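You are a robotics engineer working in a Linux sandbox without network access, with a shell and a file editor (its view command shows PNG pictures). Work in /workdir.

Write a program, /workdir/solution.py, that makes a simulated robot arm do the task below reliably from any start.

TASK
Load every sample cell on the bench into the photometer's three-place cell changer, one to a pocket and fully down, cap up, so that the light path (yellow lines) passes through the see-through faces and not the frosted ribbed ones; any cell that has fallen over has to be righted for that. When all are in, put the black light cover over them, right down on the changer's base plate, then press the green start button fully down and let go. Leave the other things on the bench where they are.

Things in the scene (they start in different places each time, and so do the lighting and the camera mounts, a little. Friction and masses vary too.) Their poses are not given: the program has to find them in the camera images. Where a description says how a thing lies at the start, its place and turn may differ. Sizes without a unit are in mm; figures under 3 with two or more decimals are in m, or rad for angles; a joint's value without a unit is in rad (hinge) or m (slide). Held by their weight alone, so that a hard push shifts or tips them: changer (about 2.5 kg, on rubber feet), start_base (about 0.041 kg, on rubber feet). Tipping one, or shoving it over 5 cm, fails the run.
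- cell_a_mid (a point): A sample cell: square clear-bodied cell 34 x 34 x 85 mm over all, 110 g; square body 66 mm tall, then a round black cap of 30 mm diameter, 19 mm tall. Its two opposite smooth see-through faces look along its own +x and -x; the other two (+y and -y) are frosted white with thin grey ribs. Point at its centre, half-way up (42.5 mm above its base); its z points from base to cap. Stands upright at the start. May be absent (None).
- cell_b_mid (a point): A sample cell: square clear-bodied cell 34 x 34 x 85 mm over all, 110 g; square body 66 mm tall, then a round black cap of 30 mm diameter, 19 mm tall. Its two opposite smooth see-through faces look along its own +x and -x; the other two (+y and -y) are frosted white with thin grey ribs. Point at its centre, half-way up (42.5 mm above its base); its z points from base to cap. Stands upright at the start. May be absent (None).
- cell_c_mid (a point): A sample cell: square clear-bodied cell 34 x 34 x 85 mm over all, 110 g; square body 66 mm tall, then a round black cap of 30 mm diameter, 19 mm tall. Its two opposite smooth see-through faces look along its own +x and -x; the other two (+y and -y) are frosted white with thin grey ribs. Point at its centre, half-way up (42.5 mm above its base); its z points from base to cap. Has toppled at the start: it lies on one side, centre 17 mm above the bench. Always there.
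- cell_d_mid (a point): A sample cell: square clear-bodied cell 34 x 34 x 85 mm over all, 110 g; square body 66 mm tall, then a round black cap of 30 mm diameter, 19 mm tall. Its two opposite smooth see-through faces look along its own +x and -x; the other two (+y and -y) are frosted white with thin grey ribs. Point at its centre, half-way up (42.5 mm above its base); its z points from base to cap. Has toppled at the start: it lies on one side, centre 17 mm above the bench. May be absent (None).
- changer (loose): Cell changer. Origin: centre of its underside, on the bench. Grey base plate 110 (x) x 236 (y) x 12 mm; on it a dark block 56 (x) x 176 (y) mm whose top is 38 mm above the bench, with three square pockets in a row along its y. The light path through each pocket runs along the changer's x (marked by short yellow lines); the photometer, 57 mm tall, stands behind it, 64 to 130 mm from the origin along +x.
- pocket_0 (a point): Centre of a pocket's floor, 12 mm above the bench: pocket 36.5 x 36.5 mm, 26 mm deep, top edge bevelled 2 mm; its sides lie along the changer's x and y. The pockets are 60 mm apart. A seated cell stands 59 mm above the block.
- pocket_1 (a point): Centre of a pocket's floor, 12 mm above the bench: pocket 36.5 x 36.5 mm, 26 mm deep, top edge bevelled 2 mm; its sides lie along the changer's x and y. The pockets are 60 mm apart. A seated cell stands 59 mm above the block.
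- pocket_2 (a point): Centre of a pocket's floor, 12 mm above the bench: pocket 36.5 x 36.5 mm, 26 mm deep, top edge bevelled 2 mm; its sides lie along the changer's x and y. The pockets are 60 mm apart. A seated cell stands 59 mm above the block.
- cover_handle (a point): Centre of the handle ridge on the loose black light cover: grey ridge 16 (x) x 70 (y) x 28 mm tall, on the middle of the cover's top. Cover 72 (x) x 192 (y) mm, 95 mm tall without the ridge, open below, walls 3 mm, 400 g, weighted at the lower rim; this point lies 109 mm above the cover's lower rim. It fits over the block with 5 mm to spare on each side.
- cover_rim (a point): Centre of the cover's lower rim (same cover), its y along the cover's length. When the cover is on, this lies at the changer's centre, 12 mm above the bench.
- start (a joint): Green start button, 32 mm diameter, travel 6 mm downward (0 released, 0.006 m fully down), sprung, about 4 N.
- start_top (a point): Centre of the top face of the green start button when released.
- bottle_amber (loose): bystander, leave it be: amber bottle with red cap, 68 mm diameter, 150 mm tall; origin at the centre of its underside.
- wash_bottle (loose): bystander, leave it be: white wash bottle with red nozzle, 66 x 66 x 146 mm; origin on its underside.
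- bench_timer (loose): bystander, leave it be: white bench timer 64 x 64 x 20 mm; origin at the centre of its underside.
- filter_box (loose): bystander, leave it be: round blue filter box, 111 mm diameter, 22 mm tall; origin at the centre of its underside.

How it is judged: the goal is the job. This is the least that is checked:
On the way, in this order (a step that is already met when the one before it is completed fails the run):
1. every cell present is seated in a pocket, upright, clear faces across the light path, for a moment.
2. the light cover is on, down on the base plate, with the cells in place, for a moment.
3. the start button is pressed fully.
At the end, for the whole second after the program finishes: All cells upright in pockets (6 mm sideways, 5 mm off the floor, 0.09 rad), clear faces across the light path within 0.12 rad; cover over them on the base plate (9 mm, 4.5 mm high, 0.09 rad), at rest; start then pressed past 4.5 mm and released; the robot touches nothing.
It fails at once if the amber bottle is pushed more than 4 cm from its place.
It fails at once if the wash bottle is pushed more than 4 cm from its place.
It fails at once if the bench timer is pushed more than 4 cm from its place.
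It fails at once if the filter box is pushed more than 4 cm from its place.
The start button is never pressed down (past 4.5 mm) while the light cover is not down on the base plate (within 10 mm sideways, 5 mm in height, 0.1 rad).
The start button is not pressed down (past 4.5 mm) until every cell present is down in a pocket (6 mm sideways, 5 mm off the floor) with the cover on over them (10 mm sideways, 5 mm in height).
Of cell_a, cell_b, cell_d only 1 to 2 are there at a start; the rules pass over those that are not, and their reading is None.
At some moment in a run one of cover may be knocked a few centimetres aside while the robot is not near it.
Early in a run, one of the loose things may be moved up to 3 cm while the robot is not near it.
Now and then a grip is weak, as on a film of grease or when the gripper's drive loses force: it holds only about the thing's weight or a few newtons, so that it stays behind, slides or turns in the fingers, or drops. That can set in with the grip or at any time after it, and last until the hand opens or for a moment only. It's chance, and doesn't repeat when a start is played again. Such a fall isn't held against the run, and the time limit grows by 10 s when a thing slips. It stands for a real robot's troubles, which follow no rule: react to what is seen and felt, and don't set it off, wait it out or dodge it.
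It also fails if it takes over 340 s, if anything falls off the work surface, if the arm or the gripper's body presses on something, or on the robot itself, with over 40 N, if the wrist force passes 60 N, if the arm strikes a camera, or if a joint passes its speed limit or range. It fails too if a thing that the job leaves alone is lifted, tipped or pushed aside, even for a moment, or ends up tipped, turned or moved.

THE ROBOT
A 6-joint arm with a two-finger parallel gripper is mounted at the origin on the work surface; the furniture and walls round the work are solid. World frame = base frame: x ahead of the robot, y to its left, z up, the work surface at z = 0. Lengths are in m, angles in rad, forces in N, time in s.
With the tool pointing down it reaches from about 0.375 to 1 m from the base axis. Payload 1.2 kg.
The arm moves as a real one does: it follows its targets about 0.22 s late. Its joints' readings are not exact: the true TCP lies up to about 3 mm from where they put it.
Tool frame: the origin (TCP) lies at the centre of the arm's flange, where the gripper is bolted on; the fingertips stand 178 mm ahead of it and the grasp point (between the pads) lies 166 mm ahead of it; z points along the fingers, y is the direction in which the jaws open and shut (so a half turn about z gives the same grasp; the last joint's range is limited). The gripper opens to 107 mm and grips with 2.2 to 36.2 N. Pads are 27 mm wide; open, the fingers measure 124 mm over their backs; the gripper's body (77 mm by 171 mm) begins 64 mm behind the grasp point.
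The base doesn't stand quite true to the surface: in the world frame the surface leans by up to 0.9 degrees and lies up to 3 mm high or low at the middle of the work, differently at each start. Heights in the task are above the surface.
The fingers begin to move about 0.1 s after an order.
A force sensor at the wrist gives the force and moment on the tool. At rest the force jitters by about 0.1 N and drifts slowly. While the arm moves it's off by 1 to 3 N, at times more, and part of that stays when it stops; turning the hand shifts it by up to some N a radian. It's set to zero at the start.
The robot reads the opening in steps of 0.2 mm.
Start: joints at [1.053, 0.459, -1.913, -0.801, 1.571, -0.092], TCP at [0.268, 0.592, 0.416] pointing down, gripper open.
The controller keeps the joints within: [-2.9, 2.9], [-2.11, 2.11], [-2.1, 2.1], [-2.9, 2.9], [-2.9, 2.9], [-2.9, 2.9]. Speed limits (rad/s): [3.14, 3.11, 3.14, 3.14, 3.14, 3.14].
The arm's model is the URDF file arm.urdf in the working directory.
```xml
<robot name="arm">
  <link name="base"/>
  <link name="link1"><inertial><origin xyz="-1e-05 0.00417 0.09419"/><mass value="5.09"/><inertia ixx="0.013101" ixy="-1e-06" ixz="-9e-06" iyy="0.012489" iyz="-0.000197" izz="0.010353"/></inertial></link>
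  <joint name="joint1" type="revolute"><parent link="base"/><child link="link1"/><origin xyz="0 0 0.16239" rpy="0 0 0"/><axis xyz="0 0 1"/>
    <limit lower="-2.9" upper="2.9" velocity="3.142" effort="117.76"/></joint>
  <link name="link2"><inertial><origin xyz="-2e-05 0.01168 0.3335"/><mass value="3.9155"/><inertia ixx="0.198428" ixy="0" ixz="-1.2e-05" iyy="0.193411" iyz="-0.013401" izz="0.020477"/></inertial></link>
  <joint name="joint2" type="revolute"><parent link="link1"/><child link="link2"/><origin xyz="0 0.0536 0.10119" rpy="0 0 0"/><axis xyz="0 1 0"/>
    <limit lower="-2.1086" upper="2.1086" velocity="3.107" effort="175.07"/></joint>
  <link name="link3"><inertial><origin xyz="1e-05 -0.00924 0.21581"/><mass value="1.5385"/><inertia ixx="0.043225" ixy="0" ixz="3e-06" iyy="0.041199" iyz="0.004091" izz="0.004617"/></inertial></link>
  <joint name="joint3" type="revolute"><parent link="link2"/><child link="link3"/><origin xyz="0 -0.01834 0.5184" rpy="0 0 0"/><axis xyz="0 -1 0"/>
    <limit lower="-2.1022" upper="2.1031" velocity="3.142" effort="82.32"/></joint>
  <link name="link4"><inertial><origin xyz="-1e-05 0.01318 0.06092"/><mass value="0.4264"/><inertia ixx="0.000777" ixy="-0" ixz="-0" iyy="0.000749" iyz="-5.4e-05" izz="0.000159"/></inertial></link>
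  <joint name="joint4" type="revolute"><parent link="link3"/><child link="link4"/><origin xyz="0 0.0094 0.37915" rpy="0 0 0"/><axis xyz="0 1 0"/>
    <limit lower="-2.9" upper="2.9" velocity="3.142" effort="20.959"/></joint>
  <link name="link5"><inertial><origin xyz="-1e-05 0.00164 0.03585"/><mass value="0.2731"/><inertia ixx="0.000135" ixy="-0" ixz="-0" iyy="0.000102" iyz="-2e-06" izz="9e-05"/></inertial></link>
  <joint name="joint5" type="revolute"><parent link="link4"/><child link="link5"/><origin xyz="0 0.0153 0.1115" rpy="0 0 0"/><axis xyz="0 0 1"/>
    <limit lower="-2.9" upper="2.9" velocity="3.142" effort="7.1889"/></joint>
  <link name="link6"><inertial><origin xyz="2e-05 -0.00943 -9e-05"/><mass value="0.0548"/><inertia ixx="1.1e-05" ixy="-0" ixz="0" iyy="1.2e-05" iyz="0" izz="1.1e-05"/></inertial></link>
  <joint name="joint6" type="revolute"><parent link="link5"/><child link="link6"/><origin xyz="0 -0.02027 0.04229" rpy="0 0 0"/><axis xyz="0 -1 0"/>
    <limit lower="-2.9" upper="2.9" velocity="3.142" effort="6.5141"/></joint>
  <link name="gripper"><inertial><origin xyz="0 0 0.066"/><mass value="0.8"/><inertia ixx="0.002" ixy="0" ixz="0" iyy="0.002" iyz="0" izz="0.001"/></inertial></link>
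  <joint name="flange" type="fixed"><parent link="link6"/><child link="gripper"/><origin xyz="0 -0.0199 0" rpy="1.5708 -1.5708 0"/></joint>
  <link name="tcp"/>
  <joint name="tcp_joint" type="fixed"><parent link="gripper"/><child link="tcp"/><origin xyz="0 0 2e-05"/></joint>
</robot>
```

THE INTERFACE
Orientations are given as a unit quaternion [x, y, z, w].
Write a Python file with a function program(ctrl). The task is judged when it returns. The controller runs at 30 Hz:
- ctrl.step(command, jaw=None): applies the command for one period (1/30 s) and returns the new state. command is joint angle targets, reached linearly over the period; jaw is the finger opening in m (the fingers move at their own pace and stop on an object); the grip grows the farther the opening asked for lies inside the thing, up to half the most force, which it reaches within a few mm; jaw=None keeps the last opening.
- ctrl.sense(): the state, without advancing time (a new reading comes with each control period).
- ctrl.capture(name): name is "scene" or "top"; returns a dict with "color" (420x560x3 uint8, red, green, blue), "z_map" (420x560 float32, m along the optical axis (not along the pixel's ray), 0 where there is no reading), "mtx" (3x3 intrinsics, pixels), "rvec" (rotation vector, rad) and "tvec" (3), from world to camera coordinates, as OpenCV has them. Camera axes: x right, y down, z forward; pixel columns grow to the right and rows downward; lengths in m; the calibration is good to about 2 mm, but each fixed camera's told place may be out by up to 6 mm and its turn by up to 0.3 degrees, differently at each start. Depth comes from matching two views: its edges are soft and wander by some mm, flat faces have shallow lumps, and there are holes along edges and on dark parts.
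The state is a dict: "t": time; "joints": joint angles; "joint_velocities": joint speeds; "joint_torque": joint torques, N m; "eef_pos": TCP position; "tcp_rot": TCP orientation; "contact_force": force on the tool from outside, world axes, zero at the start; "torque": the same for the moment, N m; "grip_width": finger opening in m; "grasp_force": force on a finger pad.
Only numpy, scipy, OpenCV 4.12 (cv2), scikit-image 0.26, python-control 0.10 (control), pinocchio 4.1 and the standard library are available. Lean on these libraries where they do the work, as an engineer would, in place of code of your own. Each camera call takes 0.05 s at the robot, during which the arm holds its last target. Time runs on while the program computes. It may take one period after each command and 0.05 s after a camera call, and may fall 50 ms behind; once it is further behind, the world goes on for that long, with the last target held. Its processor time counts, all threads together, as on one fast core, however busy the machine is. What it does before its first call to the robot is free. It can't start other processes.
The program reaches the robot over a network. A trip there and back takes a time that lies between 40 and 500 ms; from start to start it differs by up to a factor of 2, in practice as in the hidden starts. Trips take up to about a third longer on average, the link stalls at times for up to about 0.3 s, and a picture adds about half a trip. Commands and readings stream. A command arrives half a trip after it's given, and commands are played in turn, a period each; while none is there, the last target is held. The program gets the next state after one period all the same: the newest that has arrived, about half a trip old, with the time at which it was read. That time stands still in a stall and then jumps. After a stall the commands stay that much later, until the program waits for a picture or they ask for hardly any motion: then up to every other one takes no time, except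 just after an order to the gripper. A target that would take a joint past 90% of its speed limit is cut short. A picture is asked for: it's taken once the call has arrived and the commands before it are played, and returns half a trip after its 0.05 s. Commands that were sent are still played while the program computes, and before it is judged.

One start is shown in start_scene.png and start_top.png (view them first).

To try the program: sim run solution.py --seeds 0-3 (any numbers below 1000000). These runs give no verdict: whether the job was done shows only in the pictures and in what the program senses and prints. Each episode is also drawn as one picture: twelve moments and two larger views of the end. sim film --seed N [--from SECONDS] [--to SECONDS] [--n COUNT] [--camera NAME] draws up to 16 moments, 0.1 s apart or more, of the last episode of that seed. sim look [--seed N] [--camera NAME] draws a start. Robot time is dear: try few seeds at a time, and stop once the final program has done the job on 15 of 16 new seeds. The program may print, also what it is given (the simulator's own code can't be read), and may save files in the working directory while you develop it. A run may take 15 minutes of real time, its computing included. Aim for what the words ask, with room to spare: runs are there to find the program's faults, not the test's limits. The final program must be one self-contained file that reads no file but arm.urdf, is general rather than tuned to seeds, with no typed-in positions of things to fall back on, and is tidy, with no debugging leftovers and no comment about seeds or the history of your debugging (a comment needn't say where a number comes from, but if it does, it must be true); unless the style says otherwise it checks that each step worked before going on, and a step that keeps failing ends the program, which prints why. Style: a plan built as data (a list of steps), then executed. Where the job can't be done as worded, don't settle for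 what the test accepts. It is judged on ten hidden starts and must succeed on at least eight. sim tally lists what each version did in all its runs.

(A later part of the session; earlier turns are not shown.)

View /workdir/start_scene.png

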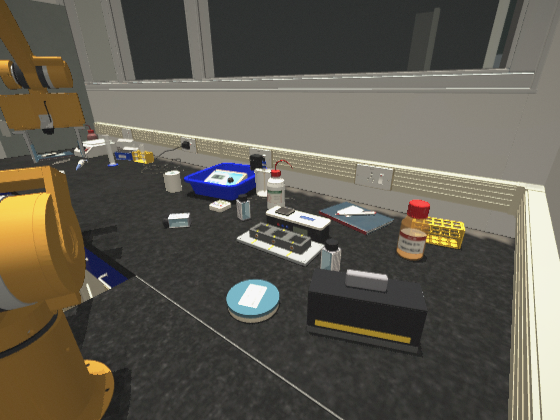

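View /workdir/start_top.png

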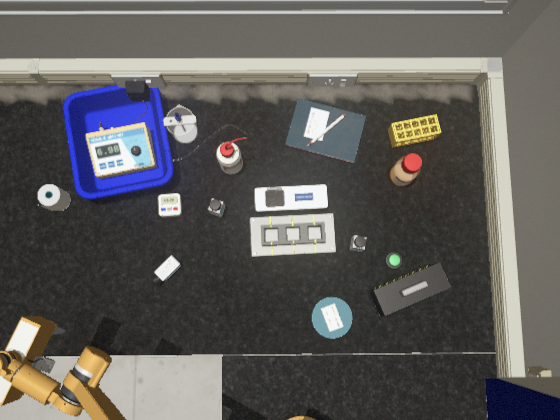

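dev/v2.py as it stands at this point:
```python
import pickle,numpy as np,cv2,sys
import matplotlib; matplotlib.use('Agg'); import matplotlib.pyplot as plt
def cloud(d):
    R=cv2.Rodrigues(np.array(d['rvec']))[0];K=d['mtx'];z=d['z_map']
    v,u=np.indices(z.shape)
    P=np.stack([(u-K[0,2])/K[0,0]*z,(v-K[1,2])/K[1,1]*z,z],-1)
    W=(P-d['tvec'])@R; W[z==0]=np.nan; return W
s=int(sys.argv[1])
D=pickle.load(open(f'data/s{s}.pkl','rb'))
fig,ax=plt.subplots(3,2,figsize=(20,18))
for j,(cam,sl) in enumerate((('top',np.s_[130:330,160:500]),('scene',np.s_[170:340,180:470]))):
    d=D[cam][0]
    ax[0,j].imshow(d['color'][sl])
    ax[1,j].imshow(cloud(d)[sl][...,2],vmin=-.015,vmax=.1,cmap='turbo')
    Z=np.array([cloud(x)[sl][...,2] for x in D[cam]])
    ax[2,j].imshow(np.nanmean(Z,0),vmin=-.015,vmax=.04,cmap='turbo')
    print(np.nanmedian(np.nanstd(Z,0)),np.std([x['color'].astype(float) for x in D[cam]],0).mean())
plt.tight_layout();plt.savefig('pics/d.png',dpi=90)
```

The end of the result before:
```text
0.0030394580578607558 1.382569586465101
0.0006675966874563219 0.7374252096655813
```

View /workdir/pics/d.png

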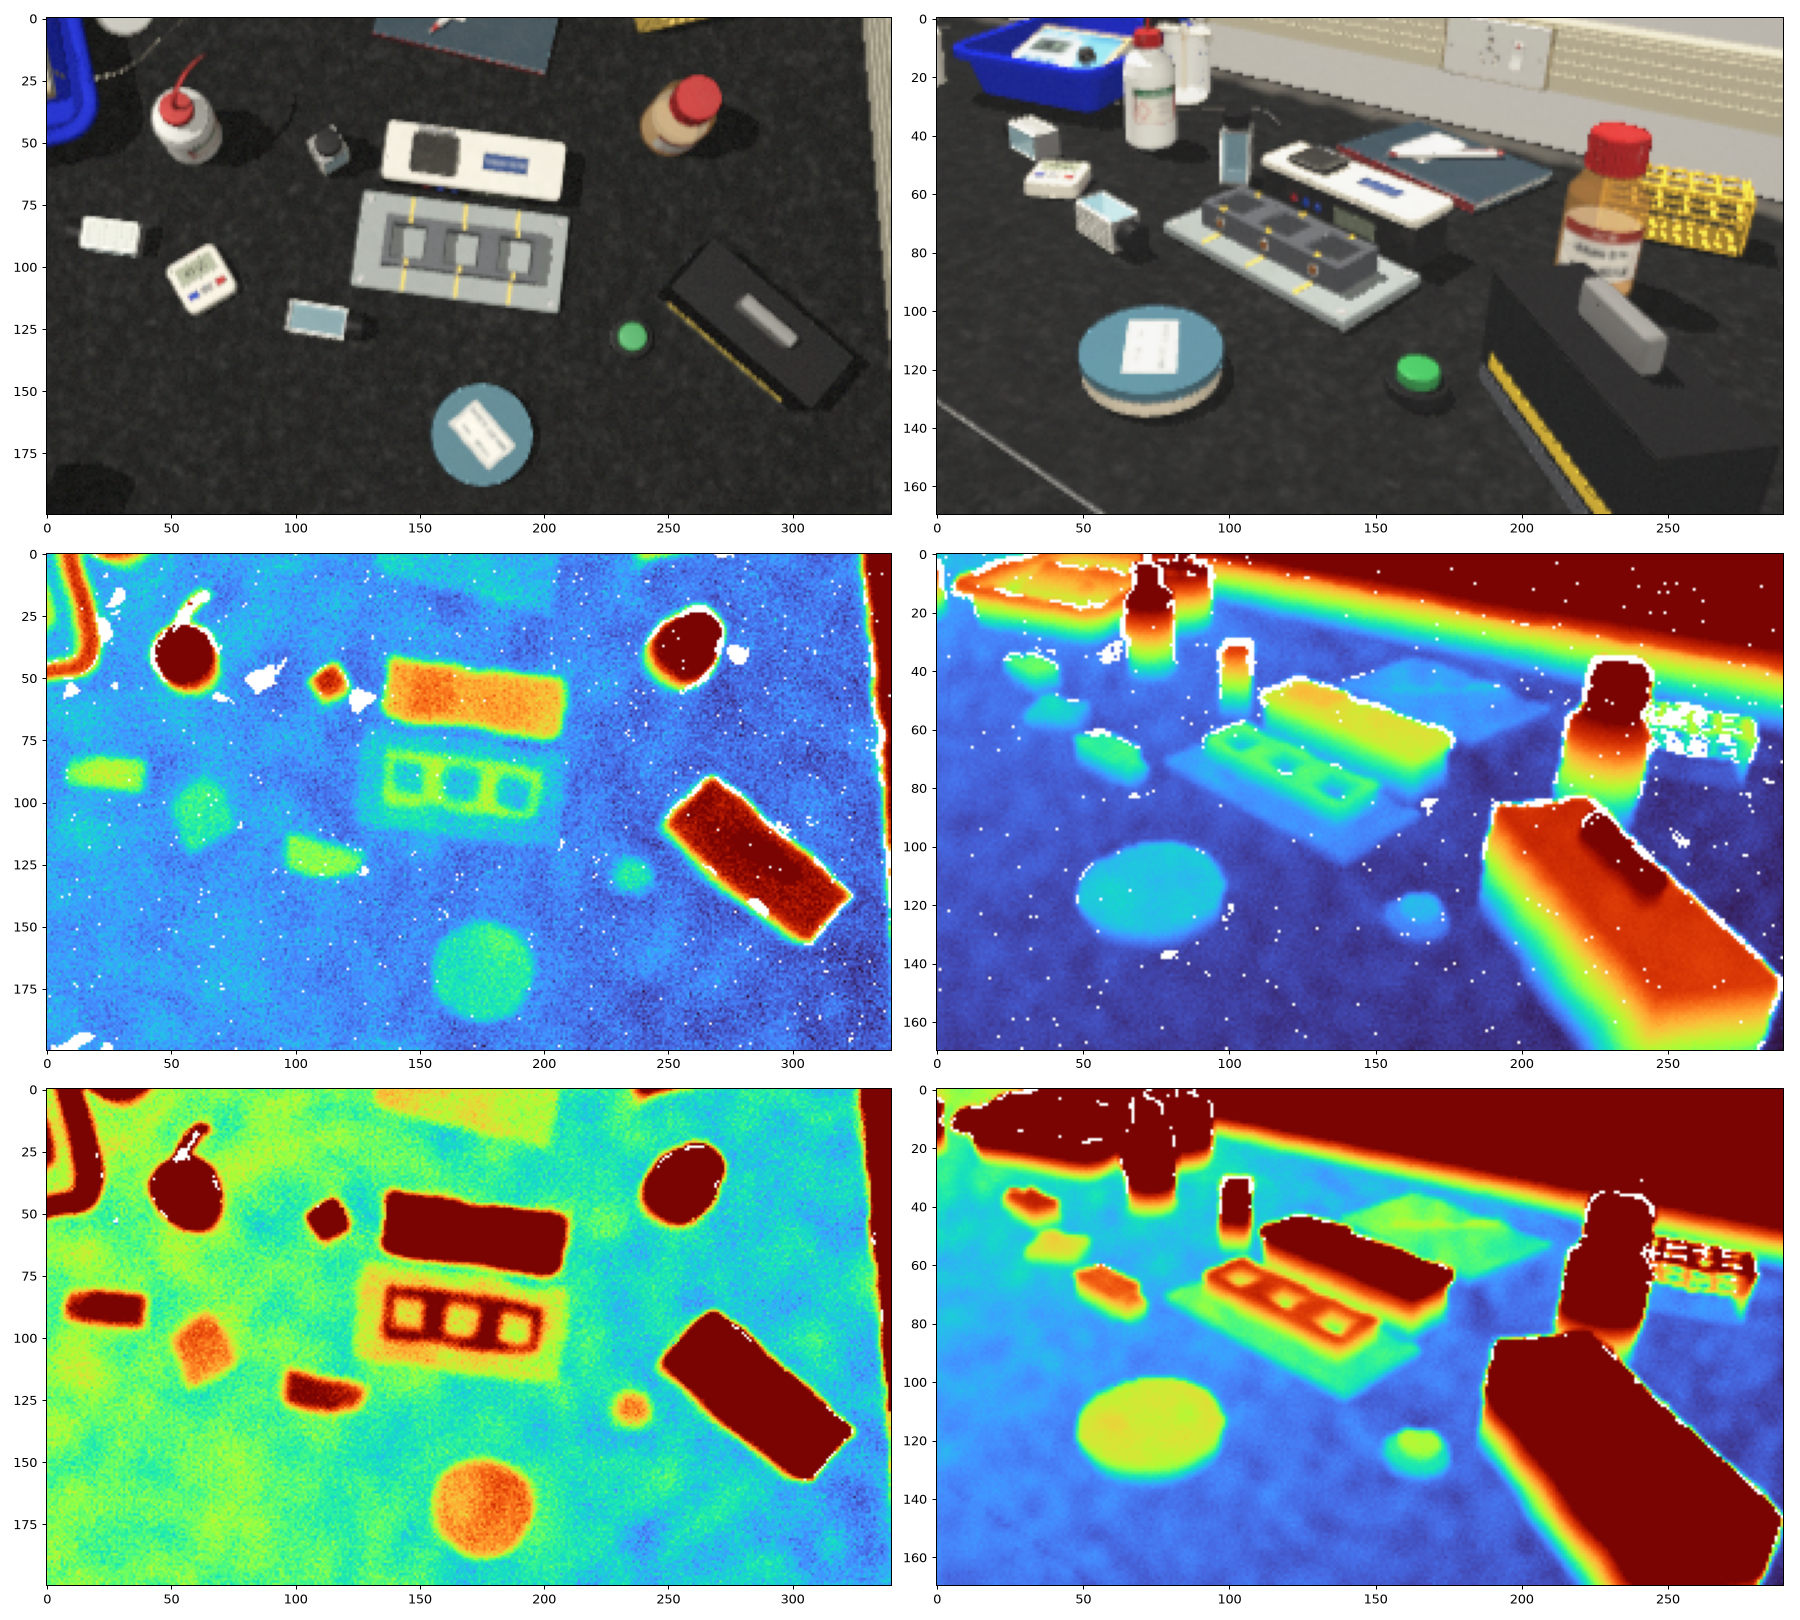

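```bash
cd /workdir; cat > dev/v3.py <<'E'
import pickle,numpy as np,cv2,sys
L=lambda s:pickle.load(open(f'data/s{s}.pkl','rb'))
def crop(s,cam,u,v,r=20,k=8):
    im=np.mean([x['color'] for x in L(s)[cam]],0).astype(np.uint8)
    return cv2.resize(im[v-r:v+r,u-r:u+r,::-1],None,fx=k,fy=k,interpolation=cv2.INTER_NEAREST)
r1=[crop(0,'top',246,240),crop(0,'top',331,266),crop(0,'top',226,266),crop(2,'top',269,252),crop(3,'top',355,281)]
r2=[crop(0,'scene',236,222),crop(0,'scene',281,252),crop(0,'scene',207,233),crop(2,'scene',238,240),crop(3,'scene',291,283)]
r3=[crop(5,'top',250,183),crop(5,'top',322,275),crop(11,'top',368,290),crop(7,'top',208,193),crop(9,'top',325,267)]
r4=[crop(5,'scene',271,218),crop(5,'scene',270,270),crop(11,'scene',312,287),crop(7,'scene',239,218),crop(9,'scene',272,269)]
cv2.imwrite('pics/c.png',np.vstack([np.hstack(r) for r in(r1,r2,r3,r4)]))
cv2.imwrite('pics/c2.png',np.vstack([np.hstack([crop(0,'top',286,185,50),crop(11,'top',297,195,50)]),np.hstack([crop(0,'top',415,250,50),crop(0,'scene',292,220,50)])]))
E
python3 dev/v3.py
```

View /workdir/pics/c.png

View /workdir/pics/c2.png

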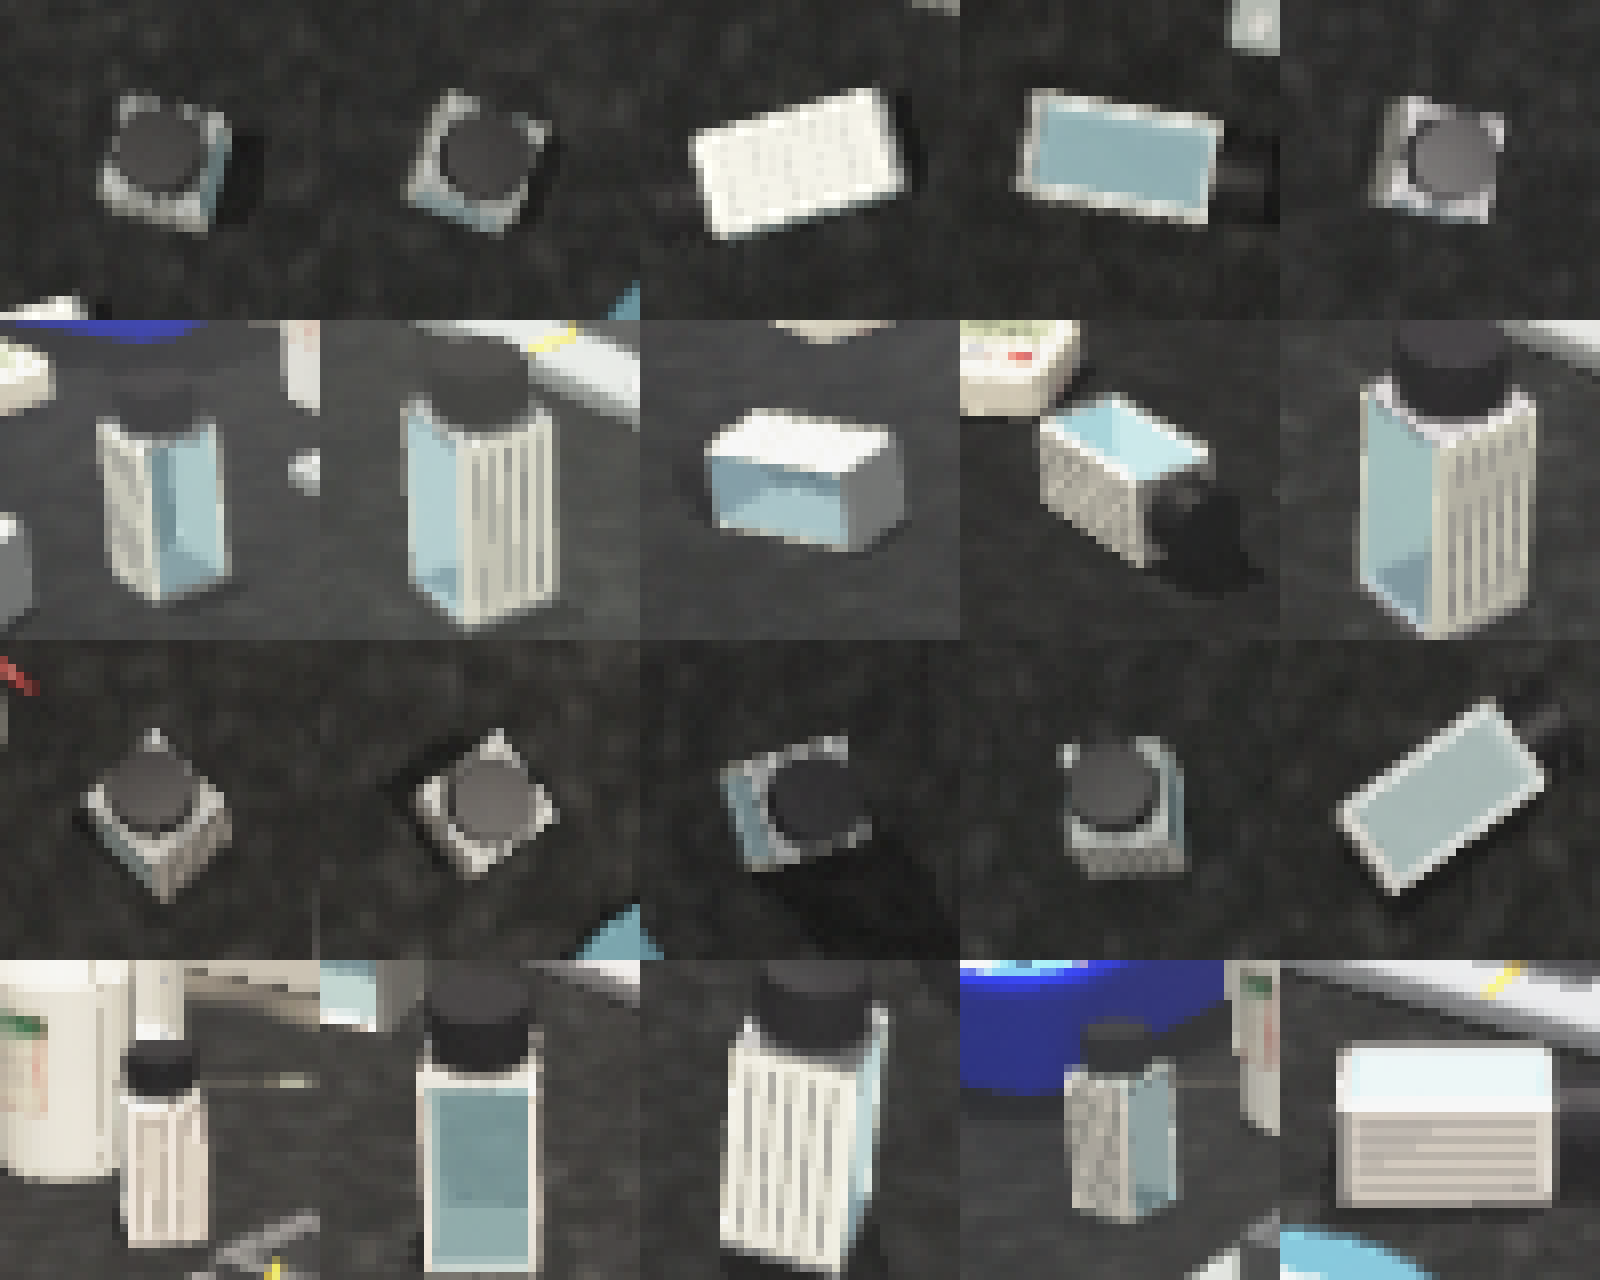

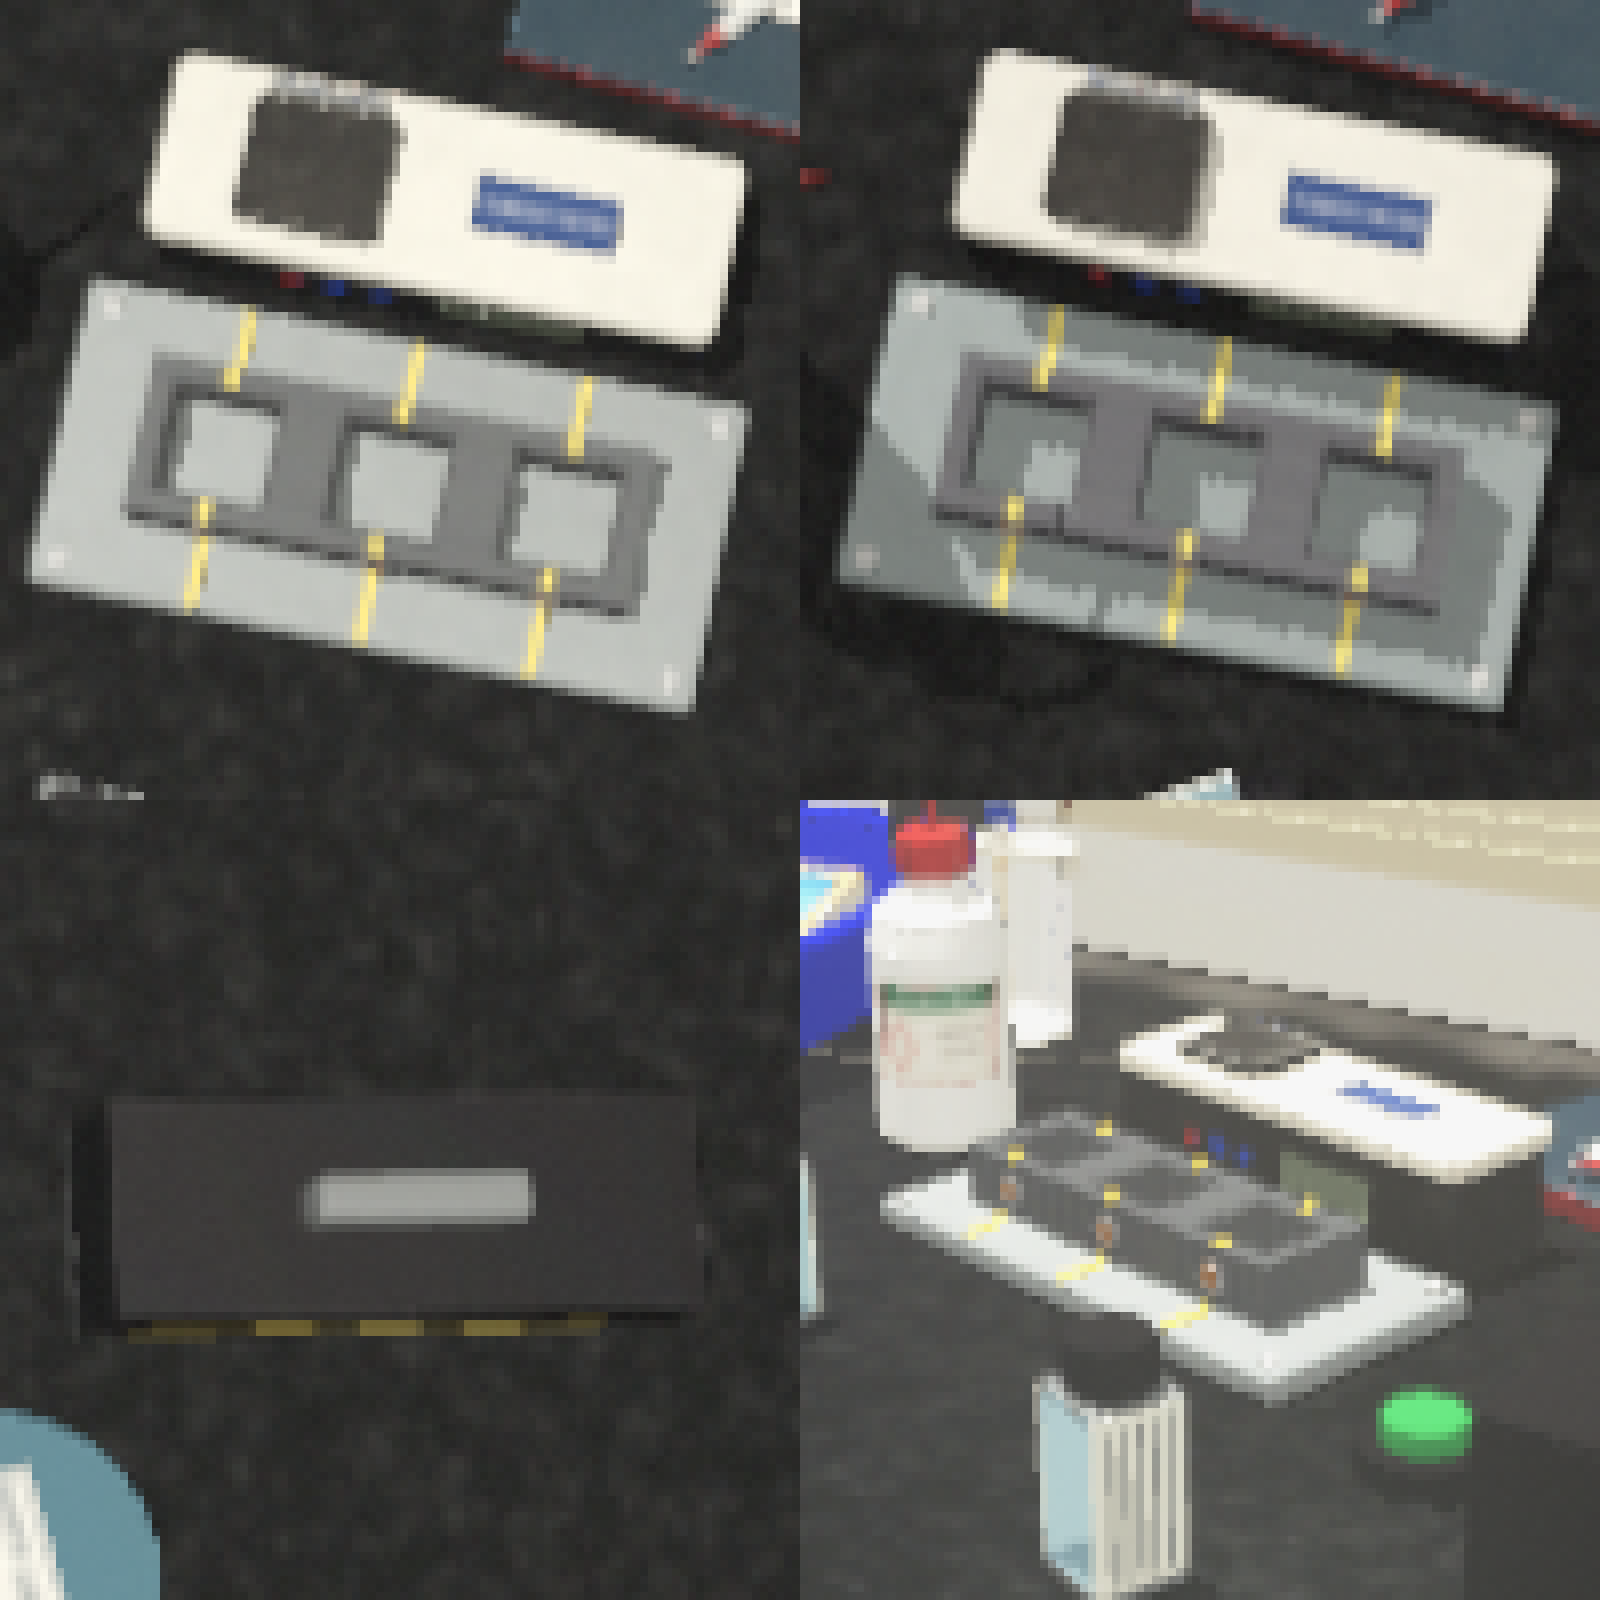

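```bash
cd /workdir; cat > dev/exp1.py <<'E'
import pickle, numpy as np, pinocchio as pin
from scipy.spatial.transform import Rotation as Rot, Slerp
M=pin.buildModelFromUrdf('/workdir/arm.urdf');D=M.createData();F=M.getFrameId('tcp')
def fk(q):
    pin.framesForwardKinematics(M,D,q);T=D.oMf[F];return T.translation+T.rotation[:,2]*.166,T.rotation.copy()
def ik(p,R,q):
    q=q.copy();p=p-R[:,2]*.166
    for i in range(50):
        J=pin.computeFrameJacobian(M,D,q,F,pin.LOCAL_WORLD_ALIGNED);pin.framesForwardKinematics(M,D,q);T=D.oMf[F]
        e=np.r_[p-T.translation,pin.log3(R@T.rotation.T)]
        if np.abs(e).max()<1e-6:break
        q+=np.clip(np.linalg.solve(J,e),-.3,.3)
    return q
def down(yaw,tilt=0): return Rot.from_euler('z',yaw).as_matrix()@np.diag([1,-1,-1.])@Rot.from_euler('y',tilt).as_matrix()
def program(ctrl):
    log=[];pics=[];st={'q':ctrl.sense()['joints'].copy()}
    def step(q,jaw=None):
        s=ctrl.step(q,jaw);st['q']=q;log.append((q.copy(),fk(q)[0],s));return s
    def move(p,R,T):
        p0,R0=fk(st['q']);w=pin.log3(R@R0.T)
        for u in np.linspace(0,1,int(T*30)):
            u=u**3*(10-15*u+6*u*u);step(ik(p0+(np.array(p)-p0)*u,pin.exp3(w*u)@R0,st['q']))
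    def hold(T,jaw=None):
        for i in range(int(T*30)):step(st['q'],jaw)
    def snap(): hold(.8);pics.append((ctrl.sense(),[ctrl.capture('top') for i in range(2)],[ctrl.capture('scene') for i in range(2)]))
    snap()
    move([.42,-.1,.25],down(.5),3)
    move([.38,-.2,.2],down(.55),1);snap()
    hold(1.5,.034);snap()
    move([.38,-.2,.2],down(.55-1.57),1.5);snap()
    hold(1.5,0.0);snap()
    move([.42,.1,.15],down(-1.57,.785),2.5);hold(1,.08);snap()
    move([.42,.1,.15],down(0),2);hold(1.5,0.)
    move([.42,.1,.028],down(0),1.5);hold(1)
    f0=ctrl.sense()['contact_force'];z=.028
    while z>0:
        z-=.006/30;s=step(ik(np.array([.42,.1,z]),down(0),st['q']))
        if s['contact_force'][2]-f0[2]>3:break
    hold(1.5);snap()
    move([.42,.1,.1],down(0),1.5);hold(1)
    pickle.dump((log,pics),open('/workdir/data/exp1.pkl','wb'))
E
sim run dev/exp1.py --seeds 2-2
cat > dev/v4.py <<'E'
import pickle,numpy as np,cv2,sys
import matplotlib; matplotlib.use('Agg'); import matplotlib.pyplot as plt
from scipy.spatial.transform import Rotation as Rot
log,pics=pickle.load(open('data/exp1.pkl','rb'))
t=np.array([l[2]['t'] for l in log]);g=lambda k:np.array([l[2][k] for l in log])
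P=g('eef_pos')+Rot.from_quat(g('tcp_rot')).as_matrix()[:,:,2]*.166;C=np.array([l[1] for l in log])
fig,ax=plt.subplots(5,1,figsize=(18,16))
ax[0].plot(t,g('contact_force'));ax[0].set_ylim(-5,25);ax[1].plot(t,(P-C)*1000);ax[1].set_ylim(-4,4);ax[2].plot(t,g('grip_width'));ax[2].plot(t,g('grasp_force')/200)
k=t>t[-1]-11;ax[3].plot(t[k],C[k,2],t[k],P[k,2]);ax[3].set_ylim(.005,.03);ax[4].plot(t[k],g('contact_force')[k],'.-')
for a in ax:a.grid()
plt.tight_layout();plt.savefig('pics/d.png',dpi=90)
cv2.imwrite('pics/c.png',np.vstack([np.hstack([pics[i][2][0]['color'] for i in(1,2,3)]),np.hstack([pics[i][2][0]['color'] for i in(4,5,6)]),np.hstack([pics[i][1][0]['color'] for i in(1,5,6)])])[...,::-1])
E
python3 dev/v4.py
```

View /workdir/pics/d.png

View /workdir/pics/c.png

```text
seed 2: ran (38.72 s, 0.08 s of it while the program computed)
  peaks (forces smoothed over 0.04 s; joint_speed as a share of its limit): {'wrist_N': 1.07, 'joint_speed': 0.57}
seed 2 drawn, picture: /workdir/pics/film_13_2.png
1 run
```

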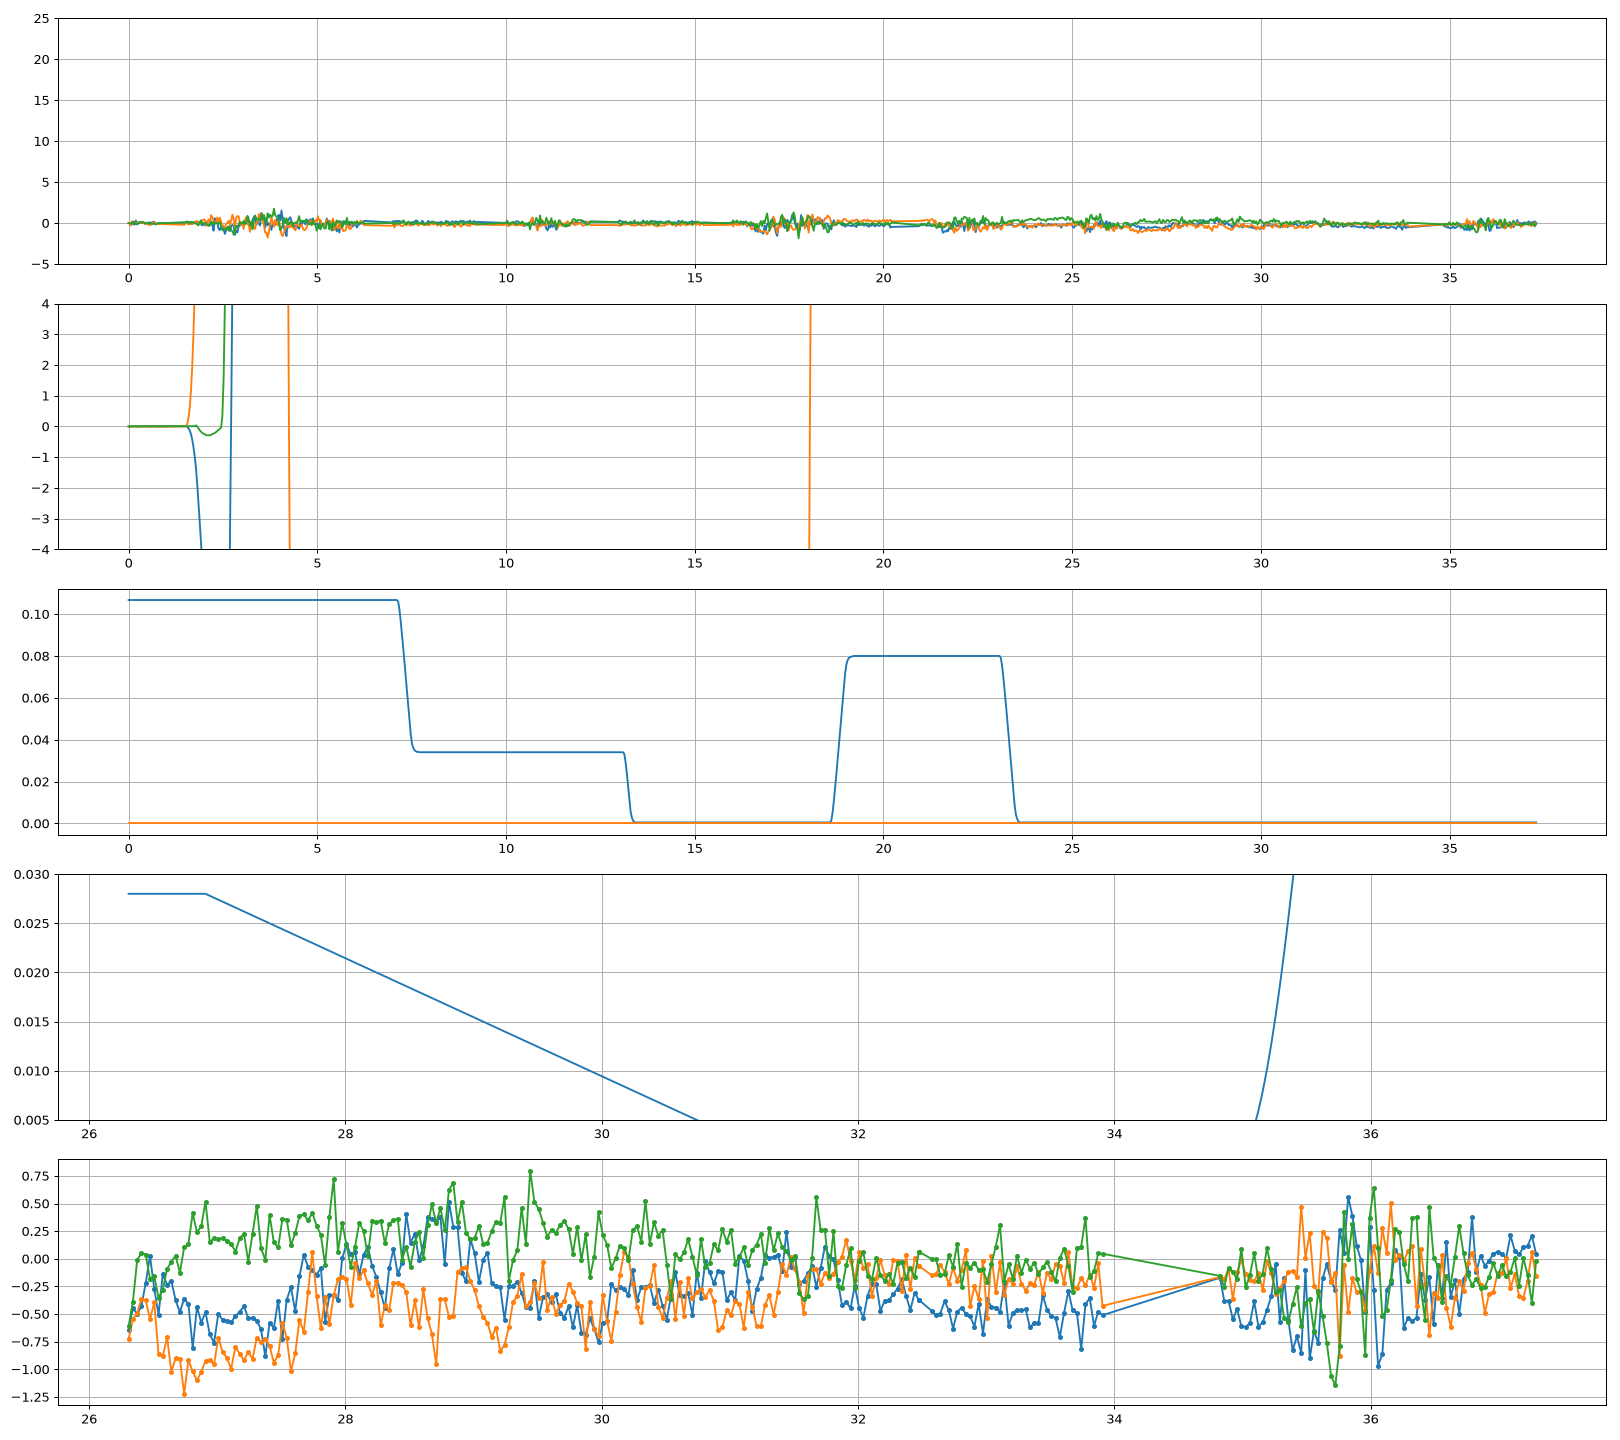

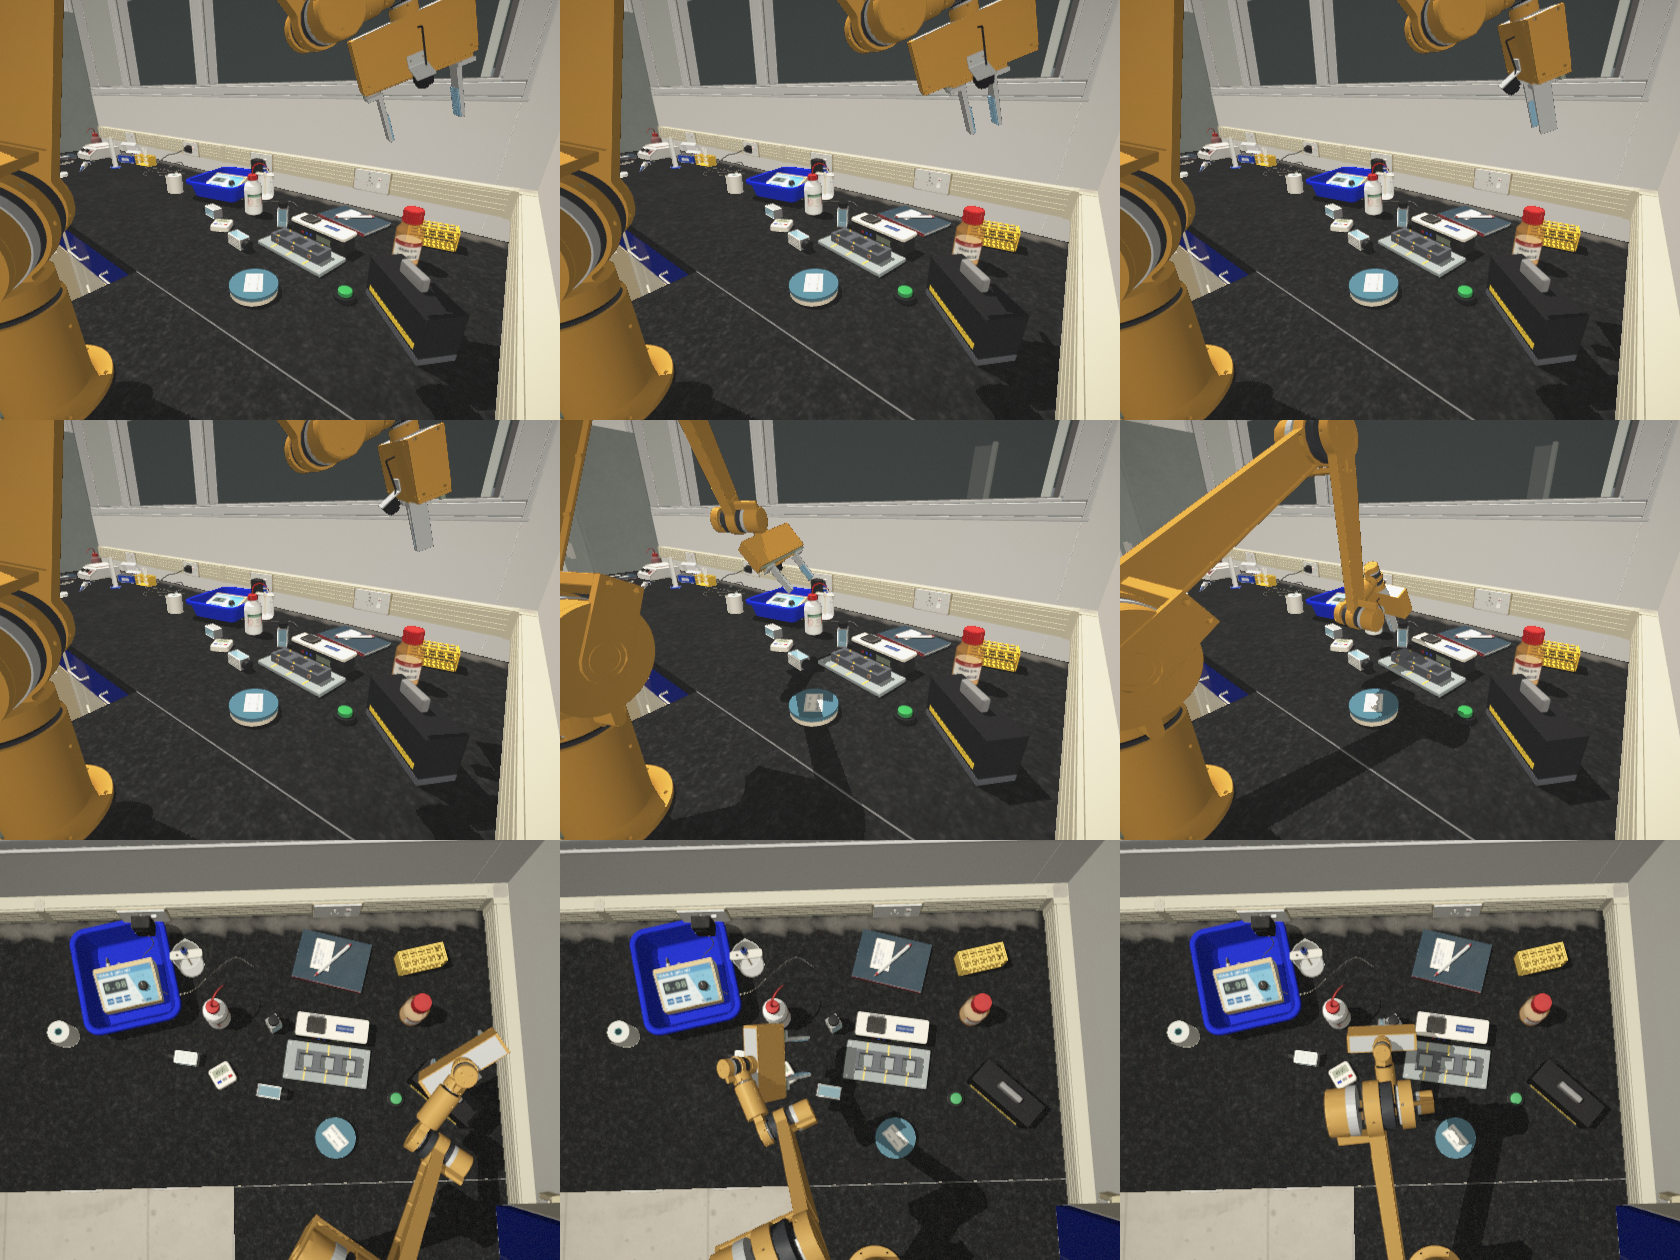

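```bash
cd /workdir; cat > dev/reach.py <<'E'
import sys;sys.path.insert(0,'dev')
from exp1 import *
import cv2
np.set_printoptions(precision=2,suppress=True,linewidth=150)
lim=np.array([2.9,2.11,2.1,2.9,2.9,2.9])
for name,q0 in(('out',[0,.8,-1.7,-.9,1.57,0]),('in',[0,.8,-1.7,2.2,-1.57,0])):
  for z in(.02,.064,.12,.23):
    ok=[]
    for r in np.arange(.3,1.05,.005):
        p=np.array([r,0,z]);R=fk(np.array(q0,float))[1];q=ik(p,R,np.array(q0,float))
        if np.abs(fk(q)[0]-p).max()<1e-4 and (np.abs(q)<lim-.02).all():ok.append((r,q))
    print(name,z,round(ok[0][0],3),round(ok[-1][0],3),ok[0][1],ok[-1][1])
# hand-read pixels
px={0:dict(ch=(285,196),cov=(417,249),b=(346,226),c=[(246,240),(331,266),(226,266)]),1:dict(ch=(293,202),cov=(403,190),b=(409,228),c=[(305,245),(229,240)]),2:dict(ch=(326,224),cov=(449,251),b=(396,258),c=[(273,183),(269,252),(186,218)]),3:dict(ch=(352,216),cov=(439,263),b=(421,214),c=[(355,281),(271,242)]),4:dict(ch=(296,212),cov=(396,233),b=(352,293),c=[(293,273),(251,290),(140,283)]),5:dict(ch=(311,204),cov=(398,249),b=(417,316),c=[(250,183),(322,275),(269,243)]),6:dict(ch=(303,236),cov=(396,190),b=(416,230),c=[(226,217),(236,270),(300,275)]),7:dict(ch=(283,203),cov=(410,186),b=(344,260),c=[(208,193),(212,250),(260,270)]),8:dict(ch=(323,239),cov=(428,261),b=(409,302),c=[(239,205),(224,244),(343,276)]),9:dict(ch=(286,221),cov=(447,268),b=(370,287),c=[(222,248),(152,263),(325,267)]),10:dict(ch=(347,207),cov=(412,255),b=(393,292),c=[(346,258),(260,230)]),11:dict(ch=(297,206),cov=(397,206),b=(357,233),c=[(368,290),(291,251),(181,264)])}
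for s,o in px.items():
    d=pickle.load(open(f'data/s{s}.pkl','rb'))['top'][0];R=cv2.Rodrigues(np.array(d['rvec']))[0];c=-R.T@d['tvec']
    def w(uv,z):
        r=R.T@np.linalg.solve(d['mtx'],[*uv,1]);p=c+r*(z-c[2])/r[2];return '(%.2f %.2f r%.3f)'%(p[0],p[1],np.hypot(*p[:2]))
    print(s,'ch',w(o['ch'],.012),'cov',w(o['cov'],.123),'b',w(o['b'],.02),'c',*[w(x,.04) for x in o['c']])
E
python3 dev/reach.py
```

View /workdir/pics/film_13_2.png

```text
out 0.02 0.62 1.045 [-0.1   0.86 -2.08 -1.34  1.57 -0.1 ] [-0.06  1.56 -0.11 -0.07  1.57 -0.06]
out 0.064 0.625 1.045 [-0.09  0.77 -2.07 -1.24  1.57 -0.09] [-0.06  1.5  -0.13 -0.03  1.57 -0.06]
out 0.12 0.62 1.04 [-0.1   0.65 -2.07 -1.12  1.57 -0.1 ] [-0.06  1.41 -0.2  -0.01  1.57 -0.06]
out 0.23 0.59 1.025 [-0.1   0.41 -2.07 -0.88  1.57 -0.1 ] [-0.06  1.29 -0.2   0.11  1.57 -0.06]
in 0.02 0.325 0.73 [-0.19  0.87 -2.07  1.76 -1.57 -0.19] [-0.08  1.44 -0.41  2.85 -1.57 -0.08]
in 0.064 0.325 0.725 [-0.19  0.77 -2.08  1.85 -1.57 -0.19] [-0.08  1.36 -0.47  2.87 -1.57 -0.08]
in 0.12 0.325 0.71 [-0.19  0.66 -2.07  1.98 -1.57 -0.19] [-0.08  1.25 -0.58  2.87 -1.57 -0.08]
in 0.23 0.3 0.66 [-0.2   0.42 -2.06  2.22 -1.57 -0.2 ] [-0.09  1.02 -0.81  2.87 -1.57 -0.09]
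0 ch (0.67 0.08 r0.677) cov (0.51 -0.26 r0.578) b (0.59 -0.09 r0.595) c (0.55 0.18 r0.575) (0.48 -0.05 r0.479) (0.48 0.23 r0.530)
1 ch (0.62 0.04 r0.620) cov (0.63 -0.25 r0.676) b (0.54 -0.28 r0.609) c (0.50 0.01 r0.498) (0.52 0.21 r0.557)
2 ch (0.57 -0.05 r0.576) cov (0.48 -0.36 r0.598) b (0.47 -0.24 r0.529) c (0.69 0.09 r0.696) (0.50 0.11 r0.509) (0.60 0.34 r0.687)
3 ch (0.59 -0.13 r0.605) cov (0.45 -0.33 r0.560) b (0.59 -0.32 r0.673) c (0.41 -0.12 r0.429) (0.52 0.10 r0.529)
4 ch (0.63 0.02 r0.630) cov (0.55 -0.23 r0.596) b (0.40 -0.12 r0.420) c (0.46 0.04 r0.462) (0.42 0.15 r0.445) (0.45 0.45 r0.631)
5 ch (0.64 -0.01 r0.639) cov (0.50 -0.23 r0.548) b (0.32 -0.29 r0.436) c (0.70 0.15 r0.714) (0.44 -0.04 r0.439) (0.53 0.10 r0.538)
6 ch (0.54 0.00 r0.538) cov (0.65 -0.24 r0.697) b (0.56 -0.31 r0.643) c (0.58 0.22 r0.622) (0.44 0.18 r0.475) (0.43 0.01 r0.428)
7 ch (0.63 0.04 r0.631) cov (0.65 -0.28 r0.710) b (0.47 -0.12 r0.484) c (0.66 0.25 r0.700) (0.50 0.24 r0.553) (0.44 0.11 r0.457)
8 ch (0.54 -0.05 r0.544) cov (0.46 -0.31 r0.560) b (0.36 -0.28 r0.457) c (0.64 0.18 r0.663) (0.53 0.22 r0.576) (0.44 -0.10 r0.447)
9 ch (0.59 0.08 r0.599) cov (0.46 -0.34 r0.572) b (0.41 -0.16 r0.441) c (0.51 0.25 r0.572) (0.47 0.44 r0.645) (0.46 -0.03 r0.466)
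10 ch (0.62 -0.13 r0.634) cov (0.47 -0.28 r0.551) b (0.38 -0.25 r0.453) c (0.47 -0.12 r0.489) (0.56 0.11 r0.569)
11 ch (0.64 0.03 r0.645) cov (0.63 -0.22 r0.664) b (0.57 -0.13 r0.584) c (0.41 -0.16 r0.443) (0.52 0.05 r0.518) (0.48 0.34 r0.587)
```

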